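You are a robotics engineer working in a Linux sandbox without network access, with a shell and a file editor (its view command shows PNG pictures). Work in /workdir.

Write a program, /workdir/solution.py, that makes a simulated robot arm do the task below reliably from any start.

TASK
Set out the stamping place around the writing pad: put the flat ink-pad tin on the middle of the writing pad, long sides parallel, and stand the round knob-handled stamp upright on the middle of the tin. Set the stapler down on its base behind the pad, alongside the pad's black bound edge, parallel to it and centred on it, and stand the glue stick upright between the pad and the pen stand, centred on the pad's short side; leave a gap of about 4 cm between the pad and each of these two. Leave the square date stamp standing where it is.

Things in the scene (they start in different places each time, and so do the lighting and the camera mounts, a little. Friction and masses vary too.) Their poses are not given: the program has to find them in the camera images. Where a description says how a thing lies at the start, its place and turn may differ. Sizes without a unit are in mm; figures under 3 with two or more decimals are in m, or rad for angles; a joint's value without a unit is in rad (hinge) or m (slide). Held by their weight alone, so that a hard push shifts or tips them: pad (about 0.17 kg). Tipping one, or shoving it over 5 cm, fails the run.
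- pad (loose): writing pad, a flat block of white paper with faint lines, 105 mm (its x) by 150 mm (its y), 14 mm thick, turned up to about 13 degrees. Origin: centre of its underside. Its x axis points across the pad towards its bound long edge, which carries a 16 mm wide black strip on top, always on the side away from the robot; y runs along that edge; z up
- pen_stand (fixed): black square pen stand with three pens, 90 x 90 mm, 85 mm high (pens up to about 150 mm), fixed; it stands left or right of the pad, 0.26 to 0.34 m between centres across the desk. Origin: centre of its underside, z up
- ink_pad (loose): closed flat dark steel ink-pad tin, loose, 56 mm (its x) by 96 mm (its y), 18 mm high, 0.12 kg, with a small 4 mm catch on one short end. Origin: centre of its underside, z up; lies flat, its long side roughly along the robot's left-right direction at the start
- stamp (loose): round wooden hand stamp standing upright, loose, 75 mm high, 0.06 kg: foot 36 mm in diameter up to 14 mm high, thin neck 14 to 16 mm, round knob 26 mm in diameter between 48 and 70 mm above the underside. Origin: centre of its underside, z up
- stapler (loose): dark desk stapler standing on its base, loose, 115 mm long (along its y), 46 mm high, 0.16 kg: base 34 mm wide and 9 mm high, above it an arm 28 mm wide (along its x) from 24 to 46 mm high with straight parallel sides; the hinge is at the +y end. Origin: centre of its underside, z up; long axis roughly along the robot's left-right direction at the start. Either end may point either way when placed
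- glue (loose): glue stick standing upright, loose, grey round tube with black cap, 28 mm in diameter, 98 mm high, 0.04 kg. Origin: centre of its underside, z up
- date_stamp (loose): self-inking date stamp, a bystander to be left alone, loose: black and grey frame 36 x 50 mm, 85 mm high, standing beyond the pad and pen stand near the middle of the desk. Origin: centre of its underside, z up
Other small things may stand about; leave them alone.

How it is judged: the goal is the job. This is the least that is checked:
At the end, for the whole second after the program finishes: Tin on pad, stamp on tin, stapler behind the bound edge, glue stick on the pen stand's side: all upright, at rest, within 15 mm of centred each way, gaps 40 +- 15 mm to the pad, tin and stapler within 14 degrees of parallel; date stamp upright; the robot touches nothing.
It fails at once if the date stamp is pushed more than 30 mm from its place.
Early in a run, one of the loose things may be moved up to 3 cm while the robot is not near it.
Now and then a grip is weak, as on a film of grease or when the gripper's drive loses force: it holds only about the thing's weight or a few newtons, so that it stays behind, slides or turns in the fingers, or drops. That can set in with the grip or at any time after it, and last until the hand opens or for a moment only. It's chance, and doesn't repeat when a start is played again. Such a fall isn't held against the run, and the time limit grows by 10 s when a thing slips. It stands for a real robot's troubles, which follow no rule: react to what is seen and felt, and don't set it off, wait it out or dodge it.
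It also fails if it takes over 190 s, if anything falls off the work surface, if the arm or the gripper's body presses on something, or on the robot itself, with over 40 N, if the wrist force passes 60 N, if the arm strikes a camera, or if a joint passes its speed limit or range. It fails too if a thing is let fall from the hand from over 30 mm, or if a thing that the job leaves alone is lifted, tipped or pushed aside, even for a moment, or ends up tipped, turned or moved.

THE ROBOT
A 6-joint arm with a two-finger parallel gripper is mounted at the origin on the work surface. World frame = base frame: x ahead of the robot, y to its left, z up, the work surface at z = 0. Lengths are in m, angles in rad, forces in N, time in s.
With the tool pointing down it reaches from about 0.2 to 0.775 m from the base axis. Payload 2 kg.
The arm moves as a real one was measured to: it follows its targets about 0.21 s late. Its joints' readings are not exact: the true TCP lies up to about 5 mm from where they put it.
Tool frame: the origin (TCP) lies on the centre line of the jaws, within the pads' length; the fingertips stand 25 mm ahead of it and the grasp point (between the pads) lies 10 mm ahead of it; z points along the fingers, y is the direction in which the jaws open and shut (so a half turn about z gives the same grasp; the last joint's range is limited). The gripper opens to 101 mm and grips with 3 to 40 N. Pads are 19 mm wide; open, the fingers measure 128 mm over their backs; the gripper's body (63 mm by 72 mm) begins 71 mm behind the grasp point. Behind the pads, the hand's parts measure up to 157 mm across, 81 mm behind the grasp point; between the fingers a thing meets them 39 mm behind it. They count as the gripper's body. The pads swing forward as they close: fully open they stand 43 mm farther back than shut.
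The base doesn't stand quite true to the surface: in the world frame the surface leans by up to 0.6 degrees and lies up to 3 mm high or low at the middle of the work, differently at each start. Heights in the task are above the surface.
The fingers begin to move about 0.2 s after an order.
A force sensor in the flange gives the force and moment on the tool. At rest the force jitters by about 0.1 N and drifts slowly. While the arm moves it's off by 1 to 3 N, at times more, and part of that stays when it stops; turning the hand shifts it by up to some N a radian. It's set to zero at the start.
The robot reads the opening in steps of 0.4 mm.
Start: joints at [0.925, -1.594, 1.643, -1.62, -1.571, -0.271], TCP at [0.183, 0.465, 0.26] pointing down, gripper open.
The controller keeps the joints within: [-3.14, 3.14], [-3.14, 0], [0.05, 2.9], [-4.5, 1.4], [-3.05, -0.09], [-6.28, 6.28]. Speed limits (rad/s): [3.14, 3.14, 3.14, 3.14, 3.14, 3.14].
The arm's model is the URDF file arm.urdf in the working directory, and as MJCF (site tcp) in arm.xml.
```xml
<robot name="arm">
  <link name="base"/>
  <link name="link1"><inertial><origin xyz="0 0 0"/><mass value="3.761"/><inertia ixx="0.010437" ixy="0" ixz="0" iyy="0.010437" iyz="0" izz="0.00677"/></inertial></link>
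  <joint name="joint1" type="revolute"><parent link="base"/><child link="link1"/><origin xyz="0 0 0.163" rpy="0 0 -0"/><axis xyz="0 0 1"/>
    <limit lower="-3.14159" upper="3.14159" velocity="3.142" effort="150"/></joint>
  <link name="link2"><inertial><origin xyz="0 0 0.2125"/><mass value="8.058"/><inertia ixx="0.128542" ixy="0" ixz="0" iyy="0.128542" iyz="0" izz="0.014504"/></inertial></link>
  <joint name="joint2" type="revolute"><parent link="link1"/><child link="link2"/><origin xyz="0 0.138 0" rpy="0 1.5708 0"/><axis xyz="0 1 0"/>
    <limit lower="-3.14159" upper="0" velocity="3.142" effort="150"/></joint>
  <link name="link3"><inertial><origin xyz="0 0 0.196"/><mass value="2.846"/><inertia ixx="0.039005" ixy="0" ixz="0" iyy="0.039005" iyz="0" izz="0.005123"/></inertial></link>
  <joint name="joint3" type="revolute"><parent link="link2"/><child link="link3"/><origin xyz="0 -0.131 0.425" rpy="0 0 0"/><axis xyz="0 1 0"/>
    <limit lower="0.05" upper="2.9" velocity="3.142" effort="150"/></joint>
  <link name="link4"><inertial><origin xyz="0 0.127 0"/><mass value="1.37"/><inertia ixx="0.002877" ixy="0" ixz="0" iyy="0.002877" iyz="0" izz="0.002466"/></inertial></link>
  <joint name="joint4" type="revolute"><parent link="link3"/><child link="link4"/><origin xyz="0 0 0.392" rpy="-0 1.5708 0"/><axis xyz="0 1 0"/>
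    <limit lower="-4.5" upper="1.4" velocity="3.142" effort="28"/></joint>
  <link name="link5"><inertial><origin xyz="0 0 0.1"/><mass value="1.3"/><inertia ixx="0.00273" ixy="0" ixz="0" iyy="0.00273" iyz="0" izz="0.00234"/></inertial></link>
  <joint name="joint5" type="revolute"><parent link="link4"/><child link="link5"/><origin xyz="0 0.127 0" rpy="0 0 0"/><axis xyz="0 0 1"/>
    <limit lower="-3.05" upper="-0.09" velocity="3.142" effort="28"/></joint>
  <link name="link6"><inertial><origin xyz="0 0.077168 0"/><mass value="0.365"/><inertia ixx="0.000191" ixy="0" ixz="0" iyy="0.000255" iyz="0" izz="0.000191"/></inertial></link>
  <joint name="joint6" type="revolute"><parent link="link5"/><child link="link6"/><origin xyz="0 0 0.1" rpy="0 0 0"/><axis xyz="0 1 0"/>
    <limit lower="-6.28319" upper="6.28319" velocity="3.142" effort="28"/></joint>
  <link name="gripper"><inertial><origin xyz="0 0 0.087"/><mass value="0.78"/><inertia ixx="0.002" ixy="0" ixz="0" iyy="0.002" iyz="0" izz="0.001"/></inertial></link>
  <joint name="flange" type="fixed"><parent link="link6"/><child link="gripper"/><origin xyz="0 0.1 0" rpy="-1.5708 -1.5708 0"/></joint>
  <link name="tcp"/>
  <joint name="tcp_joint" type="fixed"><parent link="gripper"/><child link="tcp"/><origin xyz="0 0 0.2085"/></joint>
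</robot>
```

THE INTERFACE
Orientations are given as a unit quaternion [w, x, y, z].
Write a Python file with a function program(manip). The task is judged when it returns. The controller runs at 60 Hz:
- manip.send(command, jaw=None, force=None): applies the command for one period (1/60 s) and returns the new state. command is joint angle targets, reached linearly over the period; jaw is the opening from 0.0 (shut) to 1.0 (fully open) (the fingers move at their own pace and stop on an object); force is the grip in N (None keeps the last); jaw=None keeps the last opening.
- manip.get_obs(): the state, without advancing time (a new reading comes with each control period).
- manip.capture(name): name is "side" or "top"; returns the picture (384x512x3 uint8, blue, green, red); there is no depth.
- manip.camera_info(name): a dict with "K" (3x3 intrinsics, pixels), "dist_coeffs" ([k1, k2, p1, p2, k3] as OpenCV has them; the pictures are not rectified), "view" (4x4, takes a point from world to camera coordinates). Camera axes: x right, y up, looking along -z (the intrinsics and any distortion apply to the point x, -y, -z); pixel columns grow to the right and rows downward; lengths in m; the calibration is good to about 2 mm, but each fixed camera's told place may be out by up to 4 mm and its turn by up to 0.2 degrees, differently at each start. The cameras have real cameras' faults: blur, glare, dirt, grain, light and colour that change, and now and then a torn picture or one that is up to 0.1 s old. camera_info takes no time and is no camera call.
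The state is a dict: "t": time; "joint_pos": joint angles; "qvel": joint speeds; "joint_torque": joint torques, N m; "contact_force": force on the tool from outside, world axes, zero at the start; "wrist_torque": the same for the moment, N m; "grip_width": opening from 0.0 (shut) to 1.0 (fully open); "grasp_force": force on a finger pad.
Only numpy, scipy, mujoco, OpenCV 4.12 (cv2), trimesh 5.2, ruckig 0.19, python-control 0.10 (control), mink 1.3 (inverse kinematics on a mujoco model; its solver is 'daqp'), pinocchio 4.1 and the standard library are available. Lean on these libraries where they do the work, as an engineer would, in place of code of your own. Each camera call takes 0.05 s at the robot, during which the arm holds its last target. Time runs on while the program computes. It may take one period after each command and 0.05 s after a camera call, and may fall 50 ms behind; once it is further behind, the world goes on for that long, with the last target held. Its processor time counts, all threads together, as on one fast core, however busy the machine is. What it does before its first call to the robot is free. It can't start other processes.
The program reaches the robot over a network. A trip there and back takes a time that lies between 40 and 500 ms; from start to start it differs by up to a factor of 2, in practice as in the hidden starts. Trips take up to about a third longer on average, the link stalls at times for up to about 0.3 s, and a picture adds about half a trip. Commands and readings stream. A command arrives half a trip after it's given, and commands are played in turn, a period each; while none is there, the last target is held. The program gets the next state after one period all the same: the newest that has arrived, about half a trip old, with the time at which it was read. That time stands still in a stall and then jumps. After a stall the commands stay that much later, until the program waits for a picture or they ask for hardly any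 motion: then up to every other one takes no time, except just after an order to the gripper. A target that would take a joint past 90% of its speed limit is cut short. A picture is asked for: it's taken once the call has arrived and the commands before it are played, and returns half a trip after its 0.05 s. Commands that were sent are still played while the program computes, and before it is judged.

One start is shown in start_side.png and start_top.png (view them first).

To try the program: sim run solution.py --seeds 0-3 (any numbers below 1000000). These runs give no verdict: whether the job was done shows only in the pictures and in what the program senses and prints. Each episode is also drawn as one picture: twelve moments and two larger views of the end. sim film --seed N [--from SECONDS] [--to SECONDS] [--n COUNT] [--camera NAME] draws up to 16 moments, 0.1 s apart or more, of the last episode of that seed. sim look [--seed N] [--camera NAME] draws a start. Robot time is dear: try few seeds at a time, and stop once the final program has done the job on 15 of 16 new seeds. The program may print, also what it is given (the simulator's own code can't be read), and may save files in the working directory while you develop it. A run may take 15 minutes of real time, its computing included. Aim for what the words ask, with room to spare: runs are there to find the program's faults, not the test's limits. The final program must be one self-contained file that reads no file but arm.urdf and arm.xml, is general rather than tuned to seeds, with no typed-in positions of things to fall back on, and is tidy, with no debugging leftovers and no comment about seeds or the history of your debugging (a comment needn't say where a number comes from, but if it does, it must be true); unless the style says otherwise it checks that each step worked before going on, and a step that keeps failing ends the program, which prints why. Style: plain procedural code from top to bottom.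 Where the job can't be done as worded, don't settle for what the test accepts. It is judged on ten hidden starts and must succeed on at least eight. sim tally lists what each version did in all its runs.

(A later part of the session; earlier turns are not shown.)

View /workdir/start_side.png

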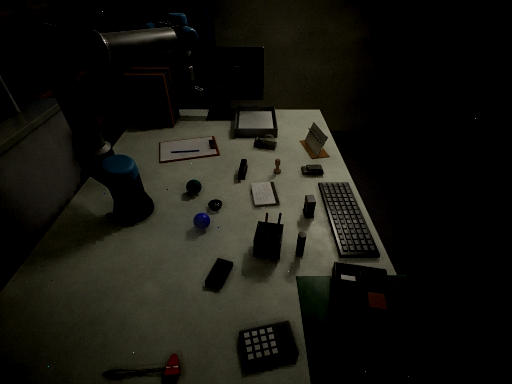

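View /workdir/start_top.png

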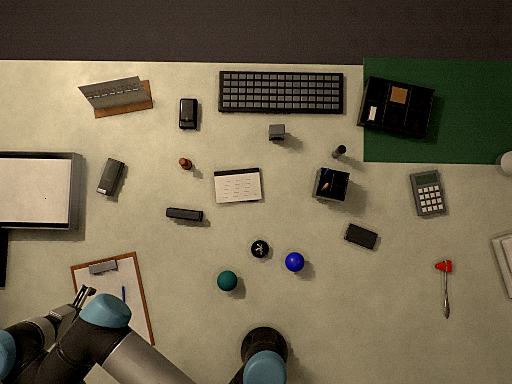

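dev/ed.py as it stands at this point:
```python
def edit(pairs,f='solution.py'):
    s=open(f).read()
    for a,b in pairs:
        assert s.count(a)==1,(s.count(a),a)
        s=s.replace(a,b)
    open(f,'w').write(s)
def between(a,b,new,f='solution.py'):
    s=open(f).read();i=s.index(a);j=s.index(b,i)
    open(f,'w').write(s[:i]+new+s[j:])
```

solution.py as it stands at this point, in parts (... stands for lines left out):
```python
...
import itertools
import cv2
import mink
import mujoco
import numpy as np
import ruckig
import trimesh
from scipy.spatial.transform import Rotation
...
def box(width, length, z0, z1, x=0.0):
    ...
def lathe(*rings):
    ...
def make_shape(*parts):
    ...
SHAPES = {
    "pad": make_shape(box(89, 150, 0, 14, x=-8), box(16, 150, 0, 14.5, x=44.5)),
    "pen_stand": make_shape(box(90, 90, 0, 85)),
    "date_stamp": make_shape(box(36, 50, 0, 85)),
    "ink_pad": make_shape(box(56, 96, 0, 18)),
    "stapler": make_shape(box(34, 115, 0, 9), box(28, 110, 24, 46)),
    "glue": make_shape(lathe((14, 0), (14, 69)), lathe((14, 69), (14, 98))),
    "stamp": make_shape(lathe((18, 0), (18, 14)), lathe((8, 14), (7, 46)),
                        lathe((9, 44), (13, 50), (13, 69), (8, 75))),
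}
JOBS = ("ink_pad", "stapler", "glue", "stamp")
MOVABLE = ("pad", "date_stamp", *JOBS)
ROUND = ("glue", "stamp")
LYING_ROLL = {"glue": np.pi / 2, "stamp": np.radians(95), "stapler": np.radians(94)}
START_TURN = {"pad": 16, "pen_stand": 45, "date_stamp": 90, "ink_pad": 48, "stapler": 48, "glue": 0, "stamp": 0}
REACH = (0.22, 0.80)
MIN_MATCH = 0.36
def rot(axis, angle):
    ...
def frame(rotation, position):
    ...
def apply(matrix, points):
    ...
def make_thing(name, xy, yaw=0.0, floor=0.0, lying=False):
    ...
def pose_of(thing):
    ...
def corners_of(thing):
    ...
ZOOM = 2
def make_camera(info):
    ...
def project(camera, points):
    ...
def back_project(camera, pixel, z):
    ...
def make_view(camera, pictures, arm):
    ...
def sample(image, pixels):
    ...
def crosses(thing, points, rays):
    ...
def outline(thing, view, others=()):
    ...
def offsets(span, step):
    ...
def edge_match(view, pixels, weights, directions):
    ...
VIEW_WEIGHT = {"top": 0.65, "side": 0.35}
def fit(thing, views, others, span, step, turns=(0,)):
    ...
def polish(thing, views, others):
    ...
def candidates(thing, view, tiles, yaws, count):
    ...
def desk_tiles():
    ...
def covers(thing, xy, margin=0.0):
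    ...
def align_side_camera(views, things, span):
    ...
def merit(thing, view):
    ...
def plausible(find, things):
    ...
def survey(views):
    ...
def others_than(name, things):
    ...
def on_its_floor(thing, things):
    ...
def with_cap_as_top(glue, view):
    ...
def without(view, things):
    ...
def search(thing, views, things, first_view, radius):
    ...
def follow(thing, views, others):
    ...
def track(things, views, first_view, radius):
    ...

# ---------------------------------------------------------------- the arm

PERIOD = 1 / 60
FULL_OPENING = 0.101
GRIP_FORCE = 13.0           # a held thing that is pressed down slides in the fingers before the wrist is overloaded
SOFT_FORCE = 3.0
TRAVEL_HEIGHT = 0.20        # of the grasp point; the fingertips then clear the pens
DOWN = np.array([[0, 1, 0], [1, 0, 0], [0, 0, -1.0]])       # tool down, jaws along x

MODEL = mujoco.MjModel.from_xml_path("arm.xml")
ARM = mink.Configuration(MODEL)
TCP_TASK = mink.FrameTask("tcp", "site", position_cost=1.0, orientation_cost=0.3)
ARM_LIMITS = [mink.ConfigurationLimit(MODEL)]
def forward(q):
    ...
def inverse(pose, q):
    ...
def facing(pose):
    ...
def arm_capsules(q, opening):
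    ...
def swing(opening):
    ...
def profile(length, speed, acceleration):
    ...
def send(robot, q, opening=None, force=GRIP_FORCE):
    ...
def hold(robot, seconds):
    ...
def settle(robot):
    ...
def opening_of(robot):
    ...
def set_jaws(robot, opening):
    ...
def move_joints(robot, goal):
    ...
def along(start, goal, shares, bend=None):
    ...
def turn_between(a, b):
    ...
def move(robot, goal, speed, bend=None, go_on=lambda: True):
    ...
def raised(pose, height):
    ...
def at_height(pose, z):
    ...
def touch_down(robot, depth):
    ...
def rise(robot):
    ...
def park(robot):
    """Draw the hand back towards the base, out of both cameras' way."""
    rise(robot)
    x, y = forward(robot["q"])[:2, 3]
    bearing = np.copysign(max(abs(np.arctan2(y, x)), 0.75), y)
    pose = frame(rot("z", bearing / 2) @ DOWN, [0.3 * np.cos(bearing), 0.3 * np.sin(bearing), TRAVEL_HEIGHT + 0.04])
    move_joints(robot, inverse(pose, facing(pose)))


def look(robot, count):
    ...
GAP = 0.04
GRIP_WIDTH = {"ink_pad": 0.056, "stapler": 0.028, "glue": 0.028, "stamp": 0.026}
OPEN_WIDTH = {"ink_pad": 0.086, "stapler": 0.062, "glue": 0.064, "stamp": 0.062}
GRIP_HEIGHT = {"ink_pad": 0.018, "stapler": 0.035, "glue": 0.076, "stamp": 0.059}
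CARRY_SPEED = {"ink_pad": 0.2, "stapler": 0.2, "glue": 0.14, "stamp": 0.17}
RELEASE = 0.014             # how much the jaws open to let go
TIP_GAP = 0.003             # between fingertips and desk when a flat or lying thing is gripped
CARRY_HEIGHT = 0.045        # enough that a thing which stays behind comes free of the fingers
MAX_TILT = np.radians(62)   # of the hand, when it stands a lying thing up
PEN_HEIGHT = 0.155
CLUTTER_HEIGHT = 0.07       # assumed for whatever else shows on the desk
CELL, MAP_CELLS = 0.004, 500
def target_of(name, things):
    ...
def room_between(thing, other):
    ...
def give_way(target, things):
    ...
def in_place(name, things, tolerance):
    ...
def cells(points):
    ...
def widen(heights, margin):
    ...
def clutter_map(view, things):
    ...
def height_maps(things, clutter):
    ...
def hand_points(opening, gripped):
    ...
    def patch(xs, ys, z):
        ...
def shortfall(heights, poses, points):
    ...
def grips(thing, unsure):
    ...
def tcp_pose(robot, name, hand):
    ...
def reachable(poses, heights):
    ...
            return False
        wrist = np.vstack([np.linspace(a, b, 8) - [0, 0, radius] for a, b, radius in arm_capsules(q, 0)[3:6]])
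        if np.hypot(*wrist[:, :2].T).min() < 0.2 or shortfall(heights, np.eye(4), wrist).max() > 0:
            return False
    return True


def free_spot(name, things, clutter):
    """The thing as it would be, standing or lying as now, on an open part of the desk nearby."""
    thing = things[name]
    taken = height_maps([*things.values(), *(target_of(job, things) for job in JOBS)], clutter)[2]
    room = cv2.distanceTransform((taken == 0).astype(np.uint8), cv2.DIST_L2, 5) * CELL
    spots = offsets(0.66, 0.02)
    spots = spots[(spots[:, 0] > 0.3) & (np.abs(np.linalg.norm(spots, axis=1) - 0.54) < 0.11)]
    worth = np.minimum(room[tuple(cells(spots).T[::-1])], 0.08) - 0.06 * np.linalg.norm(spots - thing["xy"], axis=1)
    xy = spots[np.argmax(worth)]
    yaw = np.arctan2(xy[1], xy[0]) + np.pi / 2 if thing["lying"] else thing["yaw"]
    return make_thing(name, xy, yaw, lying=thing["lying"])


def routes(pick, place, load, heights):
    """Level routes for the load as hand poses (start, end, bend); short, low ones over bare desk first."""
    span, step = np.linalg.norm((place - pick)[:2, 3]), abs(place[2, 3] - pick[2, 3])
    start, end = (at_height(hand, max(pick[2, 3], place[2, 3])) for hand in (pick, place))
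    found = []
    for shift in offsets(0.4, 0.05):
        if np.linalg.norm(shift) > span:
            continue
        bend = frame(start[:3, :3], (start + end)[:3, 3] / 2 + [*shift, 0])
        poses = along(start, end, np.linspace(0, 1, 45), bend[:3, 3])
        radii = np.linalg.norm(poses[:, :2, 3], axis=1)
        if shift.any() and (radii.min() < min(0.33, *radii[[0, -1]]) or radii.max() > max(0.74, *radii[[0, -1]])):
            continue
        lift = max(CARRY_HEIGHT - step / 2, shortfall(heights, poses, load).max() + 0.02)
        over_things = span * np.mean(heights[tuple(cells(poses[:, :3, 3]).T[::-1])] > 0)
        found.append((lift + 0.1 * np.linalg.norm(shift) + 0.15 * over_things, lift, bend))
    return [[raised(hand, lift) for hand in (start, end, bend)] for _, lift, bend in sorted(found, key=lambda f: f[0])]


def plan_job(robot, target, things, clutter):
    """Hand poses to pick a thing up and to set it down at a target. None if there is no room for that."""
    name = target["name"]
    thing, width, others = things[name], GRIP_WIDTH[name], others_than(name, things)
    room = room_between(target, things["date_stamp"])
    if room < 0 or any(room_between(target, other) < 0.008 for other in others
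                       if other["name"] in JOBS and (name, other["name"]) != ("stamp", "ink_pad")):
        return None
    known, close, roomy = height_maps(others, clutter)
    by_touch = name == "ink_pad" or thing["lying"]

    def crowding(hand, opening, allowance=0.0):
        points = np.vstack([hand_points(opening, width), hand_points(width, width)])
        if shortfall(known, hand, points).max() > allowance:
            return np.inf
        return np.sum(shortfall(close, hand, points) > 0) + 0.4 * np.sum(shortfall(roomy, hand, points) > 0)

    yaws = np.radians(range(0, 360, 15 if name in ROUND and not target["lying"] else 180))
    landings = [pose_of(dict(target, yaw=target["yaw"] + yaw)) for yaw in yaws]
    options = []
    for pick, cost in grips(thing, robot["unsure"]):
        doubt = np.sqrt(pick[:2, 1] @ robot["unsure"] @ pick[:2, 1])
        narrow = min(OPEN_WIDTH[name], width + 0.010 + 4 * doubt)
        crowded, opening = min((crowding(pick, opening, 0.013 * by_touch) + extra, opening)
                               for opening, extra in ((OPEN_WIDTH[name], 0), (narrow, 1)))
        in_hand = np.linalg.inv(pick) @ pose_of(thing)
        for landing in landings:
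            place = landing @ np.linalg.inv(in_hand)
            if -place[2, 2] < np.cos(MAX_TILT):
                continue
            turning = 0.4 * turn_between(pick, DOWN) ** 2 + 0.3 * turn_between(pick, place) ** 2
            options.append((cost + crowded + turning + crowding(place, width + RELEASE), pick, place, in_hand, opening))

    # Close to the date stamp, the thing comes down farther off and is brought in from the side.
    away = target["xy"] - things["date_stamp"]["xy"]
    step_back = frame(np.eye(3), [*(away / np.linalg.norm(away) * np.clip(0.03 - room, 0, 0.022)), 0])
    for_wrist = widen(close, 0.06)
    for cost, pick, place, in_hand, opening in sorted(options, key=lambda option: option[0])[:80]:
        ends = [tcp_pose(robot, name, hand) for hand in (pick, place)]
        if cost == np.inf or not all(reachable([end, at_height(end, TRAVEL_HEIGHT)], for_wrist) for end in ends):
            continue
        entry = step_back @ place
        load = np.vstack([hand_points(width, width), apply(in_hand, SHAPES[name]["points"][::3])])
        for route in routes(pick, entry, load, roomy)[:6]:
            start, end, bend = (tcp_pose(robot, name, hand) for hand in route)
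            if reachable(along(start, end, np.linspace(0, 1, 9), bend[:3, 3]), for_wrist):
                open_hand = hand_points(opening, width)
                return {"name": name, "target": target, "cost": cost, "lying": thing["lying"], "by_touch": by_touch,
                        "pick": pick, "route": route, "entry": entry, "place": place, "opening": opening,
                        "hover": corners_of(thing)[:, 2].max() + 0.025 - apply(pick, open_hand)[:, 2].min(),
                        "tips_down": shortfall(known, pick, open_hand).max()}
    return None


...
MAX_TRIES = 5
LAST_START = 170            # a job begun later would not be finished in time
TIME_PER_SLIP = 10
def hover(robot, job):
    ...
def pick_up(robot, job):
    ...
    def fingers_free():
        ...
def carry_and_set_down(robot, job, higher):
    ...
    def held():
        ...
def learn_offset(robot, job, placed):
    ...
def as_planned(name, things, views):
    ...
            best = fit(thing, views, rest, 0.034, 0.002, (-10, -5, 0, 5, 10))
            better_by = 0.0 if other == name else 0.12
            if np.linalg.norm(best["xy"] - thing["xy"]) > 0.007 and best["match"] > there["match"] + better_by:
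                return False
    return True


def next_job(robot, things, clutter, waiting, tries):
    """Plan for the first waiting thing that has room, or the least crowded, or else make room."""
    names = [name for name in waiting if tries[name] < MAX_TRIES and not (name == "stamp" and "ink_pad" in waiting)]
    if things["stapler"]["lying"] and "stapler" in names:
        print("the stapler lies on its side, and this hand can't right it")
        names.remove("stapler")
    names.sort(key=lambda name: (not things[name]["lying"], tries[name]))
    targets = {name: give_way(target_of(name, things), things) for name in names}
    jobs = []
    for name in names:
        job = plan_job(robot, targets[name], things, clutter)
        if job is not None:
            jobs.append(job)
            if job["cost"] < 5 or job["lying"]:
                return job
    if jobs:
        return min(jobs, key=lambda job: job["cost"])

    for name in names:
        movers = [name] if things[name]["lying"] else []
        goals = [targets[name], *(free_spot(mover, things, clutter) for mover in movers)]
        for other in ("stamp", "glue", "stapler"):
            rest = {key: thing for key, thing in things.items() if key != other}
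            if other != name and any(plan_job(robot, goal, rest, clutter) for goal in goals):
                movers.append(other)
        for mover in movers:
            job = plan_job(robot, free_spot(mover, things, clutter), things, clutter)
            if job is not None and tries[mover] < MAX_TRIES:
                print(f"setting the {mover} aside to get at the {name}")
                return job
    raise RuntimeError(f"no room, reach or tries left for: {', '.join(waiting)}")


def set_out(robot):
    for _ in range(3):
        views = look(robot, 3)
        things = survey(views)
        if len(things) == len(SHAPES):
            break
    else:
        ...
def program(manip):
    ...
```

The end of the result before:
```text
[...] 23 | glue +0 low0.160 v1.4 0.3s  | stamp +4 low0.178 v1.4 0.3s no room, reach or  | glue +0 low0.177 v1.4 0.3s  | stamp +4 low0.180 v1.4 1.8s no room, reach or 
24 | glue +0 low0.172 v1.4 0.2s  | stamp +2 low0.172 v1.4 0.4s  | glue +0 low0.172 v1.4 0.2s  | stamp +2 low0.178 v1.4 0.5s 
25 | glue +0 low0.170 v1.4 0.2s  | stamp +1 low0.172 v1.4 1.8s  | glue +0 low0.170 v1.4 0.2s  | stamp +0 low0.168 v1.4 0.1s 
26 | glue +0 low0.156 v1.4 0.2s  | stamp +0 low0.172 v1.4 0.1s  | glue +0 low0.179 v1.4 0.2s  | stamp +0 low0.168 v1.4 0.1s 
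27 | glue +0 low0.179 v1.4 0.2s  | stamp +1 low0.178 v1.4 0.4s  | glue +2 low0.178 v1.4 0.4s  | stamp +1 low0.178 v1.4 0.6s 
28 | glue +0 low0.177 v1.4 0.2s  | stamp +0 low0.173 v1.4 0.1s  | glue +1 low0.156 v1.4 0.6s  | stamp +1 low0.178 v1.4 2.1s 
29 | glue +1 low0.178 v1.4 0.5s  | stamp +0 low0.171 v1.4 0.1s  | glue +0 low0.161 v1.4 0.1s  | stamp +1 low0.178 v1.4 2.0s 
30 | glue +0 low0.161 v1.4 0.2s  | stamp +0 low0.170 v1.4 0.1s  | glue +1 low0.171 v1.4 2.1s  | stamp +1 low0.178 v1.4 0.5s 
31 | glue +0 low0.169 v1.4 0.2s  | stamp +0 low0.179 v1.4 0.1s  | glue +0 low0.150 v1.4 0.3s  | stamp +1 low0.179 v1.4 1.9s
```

```bash
cd /workdir; python - <<'E'
import sys;sys.path.insert(0,'dev')
from ed import *
between('def free_spot(','def routes(','''def free_spots(name, things, clutter):
    """The thing as it would be, standing or lying as now, on a few open parts of the desk nearby."""
    thing = things[name]
    taken = height_maps([*things.values(), *(target_of(job, things) for job in JOBS)], clutter)[2]
    room = cv2.distanceTransform((taken == 0).astype(np.uint8), cv2.DIST_L2, 5) * CELL
    spots = offsets(0.66, 0.02)
    spots = spots[(spots[:, 0] > 0.3) & (np.abs(np.linalg.norm(spots, axis=1) - 0.54) < 0.11)]
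    worth = np.minimum(room[tuple(cells(spots).T[::-1])], 0.08) - 0.06 * np.linalg.norm(spots - thing["xy"], axis=1)
    for _ in range(3):
        xy = spots[np.argmax(worth)]
        worth[np.linalg.norm(spots - xy, axis=1) < 0.1] = -np.inf
        if thing["lying"]:
            for side in (-1, 1):
                yield make_thing(name, xy, np.arctan2(xy[1], xy[0]) + side * np.pi / 2, lying=True)
        else:
            yield make_thing(name, xy, thing["yaw"])


''')
between('''
    for name in names:
        movers''','def set_out(','''    for name in names:
        job = make_room(robot, targets[name], things, clutter)
        if job is not None and tries[job["name"]] < MAX_TRIES:
            print(f"setting the {job['name']} aside to get at the {name}")
            return job
    raise RuntimeError(f"no room, reach or tries left for: {', '.join(waiting)}")


''')
edit([
('def next_job(','''def plan_aside(robot, name, things, clutter, then=None):
    """A plan to put a thing on a free spot; if then is given, one from where it can go on to there."""
    for spot in free_spots(name, things, clutter):
        if then is None or plan_job(robot, then, {**things, name: spot}, clutter):
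            job = plan_job(robot, spot, things, clutter)
            if job is not None:
                return job
    return None


def make_room(robot, target, things, clutter):
    """A plan to lay a fallen thing where it can be stood up, or else to clear away what is in the way."""
    name = target["name"]

    def relay(scene):
        return plan_aside(robot, name, scene, clutter, then=target) if things[name]["lying"] else None

    job = relay(things)
    for other in ("stamp", "glue", "stapler"):
        if job is None and other != name:
            rest = {key: thing for key, thing in things.items() if key != other}
            if plan_job(robot, target, rest, clutter) or relay(rest):
                job = plan_aside(robot, other, things, clutter)
    return job


def next_job('''),
('''    yaws = np.radians(range(0, 360, 15 if name in ROUND and not target["lying"] else 180))''','''    yaws = [0] if target["lying"] else np.radians(range(0, 360, 15 if name in ROUND else 180))'''),
('''*(target_of(job, things) for job in JOBS)]''','''*(target_of(job, things) for job in JOBS)]'''),
('TRAVEL_HEIGHT = 0.20        # of the grasp point; the fingertips then clear the pens','TRAVEL_HEIGHT = 0.22        # of the TCP; the hand then clears the pens'),
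('TRAVEL_HEIGHT + 0.04','TRAVEL_HEIGHT + 0.02'),
('''        if cost == np.inf or not all(''','''        if not all('''),
('''            options.append((cost + crowded + turning + crowding(place, width + RELEASE), pick, place, in_hand, opening))
''','''            total = cost + crowded + turning + crowding(place, width + RELEASE)
            if total < np.inf:
                options.append((total, pick, place, in_hand, opening))
'''),
('''        ends = [tcp_pose(robot, name, hand) for hand in (pick, place)]
        if not all(reachable([end, at_height(end, TRAVEL_HEIGHT)], for_wrist) for end in ends):
            continue
''','''        if not (in_reach(pick) and in_reach(place)):
            continue
'''),
('''    for_wrist = widen(close, 0.06)
''','''    for_wrist, tested = widen(close, 0.06), {}

    def in_reach(hand):
        if hand.tobytes() not in tested:
            pose = tcp_pose(robot, name, hand)
            tested[hand.tobytes()] = reachable([pose, at_height(pose, TRAVEL_HEIGHT)], for_wrist)
        return tested[hand.tobytes()]

'''),
('key=lambda option: option[0])[:80]:','key=lambda option: option[0]):'),
])
E
OMP_NUM_THREADS=1 OPENBLAS_NUM_THREADS=1 python dev/fuzz.py
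```

```text
0 | glue +1 low0.198 v1.4 0.2s  | stamp +0 low0.188 v1.4 0.1s  | glue +1 low0.198 v1.4 0.2s  | stamp +0 low0.191 v1.4 0.1s 
1 | glue +0 low0.186 v1.4 0.2s  | stamp +1 low0.199 v1.4 0.3s  | glue +1 low0.198 v1.4 0.3s  | stamp +1 low0.199 v1.4 0.3s 
2 | glue +0 low0.185 v1.4 0.3s  | stamp +0 low0.178 v1.4 0.2s  | glue +0 low0.185 v1.4 0.2s  | stamp +-1 low1.000 v0.0 0.0s no room, reach or 
3 | glue +1 low0.198 v1.4 0.3s  | stamp +1 low0.188 v1.4 0.3s  | glue +1 low0.199 v1.4 0.3s  | stamp +0 low0.190 v1.4 0.2s 
4 | glue +0 low0.163 v1.4 0.3s  | stamp +1 low0.194 v1.4 0.2s  | glue +0 low0.198 v1.4 0.1s  | stamp +1 low0.197 v1.4 0.2s 
5 | glue +0 low0.196 v1.4 0.3s  | stamp +0 low0.183 v1.4 0.1s  | glue +0 low0.186 v1.4 0.2s  | stamp +0 low0.183 v1.4 0.1s 
6 | glue +0 low0.198 v1.4 0.2s  | stamp +0 low0.195 v1.4 0.2s  | glue +0 low0.195 v1.4 0.2s  | stamp +6 low0.198 v1.4 1.1s 
7 | glue +0 low0.162 v1.4 0.2s  | stamp +1 low0.199 v1.4 0.3s  | glue +0 low0.194 v1.4 0.2s  | stamp +1 low0.185 v1.4 0.3s 
8 | glue +0 low0.193 v1.4 0.2s  | stamp +1 low0.196 v1.4 0.3s  | glue +0 low0.194 v1.4 0.2s  | stamp +0 low0.185 v1.4 0.1s 
9 | glue +-1 low0.200 v1.4 0.2s no room, reach or  | stamp +0 low0.182 v1.4 0.1s  | glue +1 low0.197 v1.4 0.2s  | stamp +0 low0.196 v1.4 0.1s 
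10 | glue +0 low0.189 v1.3 0.2s  | stamp +1 low0.197 v1.4 0.2s  | glue +0 low0.187 v1.4 0.2s  | stamp +0 low0.188 v1.4 0.1s 
11 | glue +0 low0.185 v1.4 0.2s  | stamp +1 low0.191 v1.4 0.3s  | glue +0 low0.195 v1.4 0.2s  | stamp +-1 low1.000 v0.0 0.0s no room, reach or 
12 | glue +0 low0.198 v1.4 0.1s  | stamp +0 low0.184 v1.4 0.1s  | glue +1 low0.192 v1.4 0.2s  | stamp +0 low0.189 v1.4 0.1s 
13 | glue +-1 low0.200 v1.4 0.2s no room, reach or  | stamp +0 low0.184 v1.4 0.1s  | glue +0 low0.197 v1.4 0.1s  | stamp +0 low0.182 v1.4 0.1s 
14 | glue +1 low0.199 v1.4 0.3s  | stamp +-1 low1.000 v0.0 0.0s no room, reach or  | glue +0 low0.169 v1.4 0.2s  | stamp +1 low0.199 v1.4 0.4s 
15 | glue +0 low0.198 v1.4 0.2s  | stamp +0 low0.181 v1.4 0.1s  | glue +0 low0.185 v1.4 0.2s  | stamp +0 low0.185 v1.4 0.1s 
16 | glue +0 low0.187 v1.4 0.3s  | stamp +1 low0.199 v1.4 0.4s  | glue +0 low0.195 v1.4 0.2s  | stamp +1 low0.182 v1.4 0.2s 
17 | glue +1 low0.199 v1.4 0.3s  | stamp +1 low0.197 v1.4 0.3s  | glue +0 low0.184 v1.4 0.2s  | stamp +1 low0.199 v1.4 0.3s 
18 | glue +1 low0.199 v1.4 0.3s  | stamp +1 low0.199 v1.4 0.2s  | glue +1 low0.199 v1.4 0.4s  | stamp +1 low0.197 v1.4 0.3s 
19 | glue +1 low0.198 v1.4 0.2s  | stamp +0 low0.171 v1.4 0.1s  | glue +0 low0.198 v1.4 0.1s  | stamp +1 low0.198 v1.4 0.2s 
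20 | glue +0 low0.185 v1.4 0.2s  | stamp +2 low0.182 v1.4 0.8s  | glue +0 low0.186 v1.4 0.2s  | stamp +0 low0.183 v1.4 0.1s 
21 | glue +0 low0.179 v1.4 0.2s  | stamp +1 low0.192 v1.4 0.2s  | glue +0 low0.190 v1.4 0.2s  | stamp +0 low0.189 v1.4 0.1s 
22 | glue +-1 low0.200 v1.4 0.2s no room, reach or  | stamp +0 low0.187 v1.4 0.1s  | glue +0 low0.198 v1.4 0.2s  | stamp +1 low0.199 v1.4 0.3s 
23 | glue +0 low0.172 v1.4 0.2s  | stamp +1 low0.198 v1.4 0.3s  | glue +0 low0.194 v1.4 0.2s  | stamp +1 low0.199 v1.4 0.4s 
24 | glue +0 low0.186 v1.4 0.2s  | stamp +2 low0.185 v1.4 1.0s  | glue +0 low0.185 v1.4 0.2s  | stamp +1 low0.183 v1.4 0.2s 
25 | glue +0 low0.183 v1.4 0.2s  | stamp +1 low0.198 v1.4 0.2s  | glue +0 low0.183 v1.4 0.2s  | stamp +0 low0.181 v1.4 0.1s 
26 | glue +0 low0.168 v1.4 0.2s  | stamp +0 low0.186 v1.4 0.1s  | glue +0 low0.199 v1.4 0.2s  | stamp +0 low0.183 v1.4 0.1s 
27 | glue +0 low0.197 v1.4 0.2s  | stamp +1 low0.198 v1.4 0.2s  | glue +2 low0.198 v1.4 2.0s  | stamp +1 low0.197 v1.4 0.4s 
28 | glue +0 low0.192 v1.4 0.2s  | stamp +0 low0.188 v1.4 0.1s  | glue +1 low0.168 v1.4 0.3s  | stamp +1 low0.192 v1.4 0.3s 
29 | glue +1 low0.198 v1.4 0.2s  | stamp +0 low0.183 v1.4 0.1s  | glue +0 low0.173 v1.4 0.1s  | stamp +1 low0.193 v1.4 0.2s 
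30 | glue +1 low0.198 v1.4 0.3s  | stamp +0 low0.185 v1.4 0.1s  | glue +1 low0.199 v1.4 0.3s  | stamp +1 low0.191 v1.4 0.2s 
31 | glue +0 low0.184 v1.4 0.3s  | stamp +0 low0.199 v1.4 0.2s  | glue +0 low0.162 v1.4 0.3s  | stamp +1 low0.185 v1.4 0.3s
```

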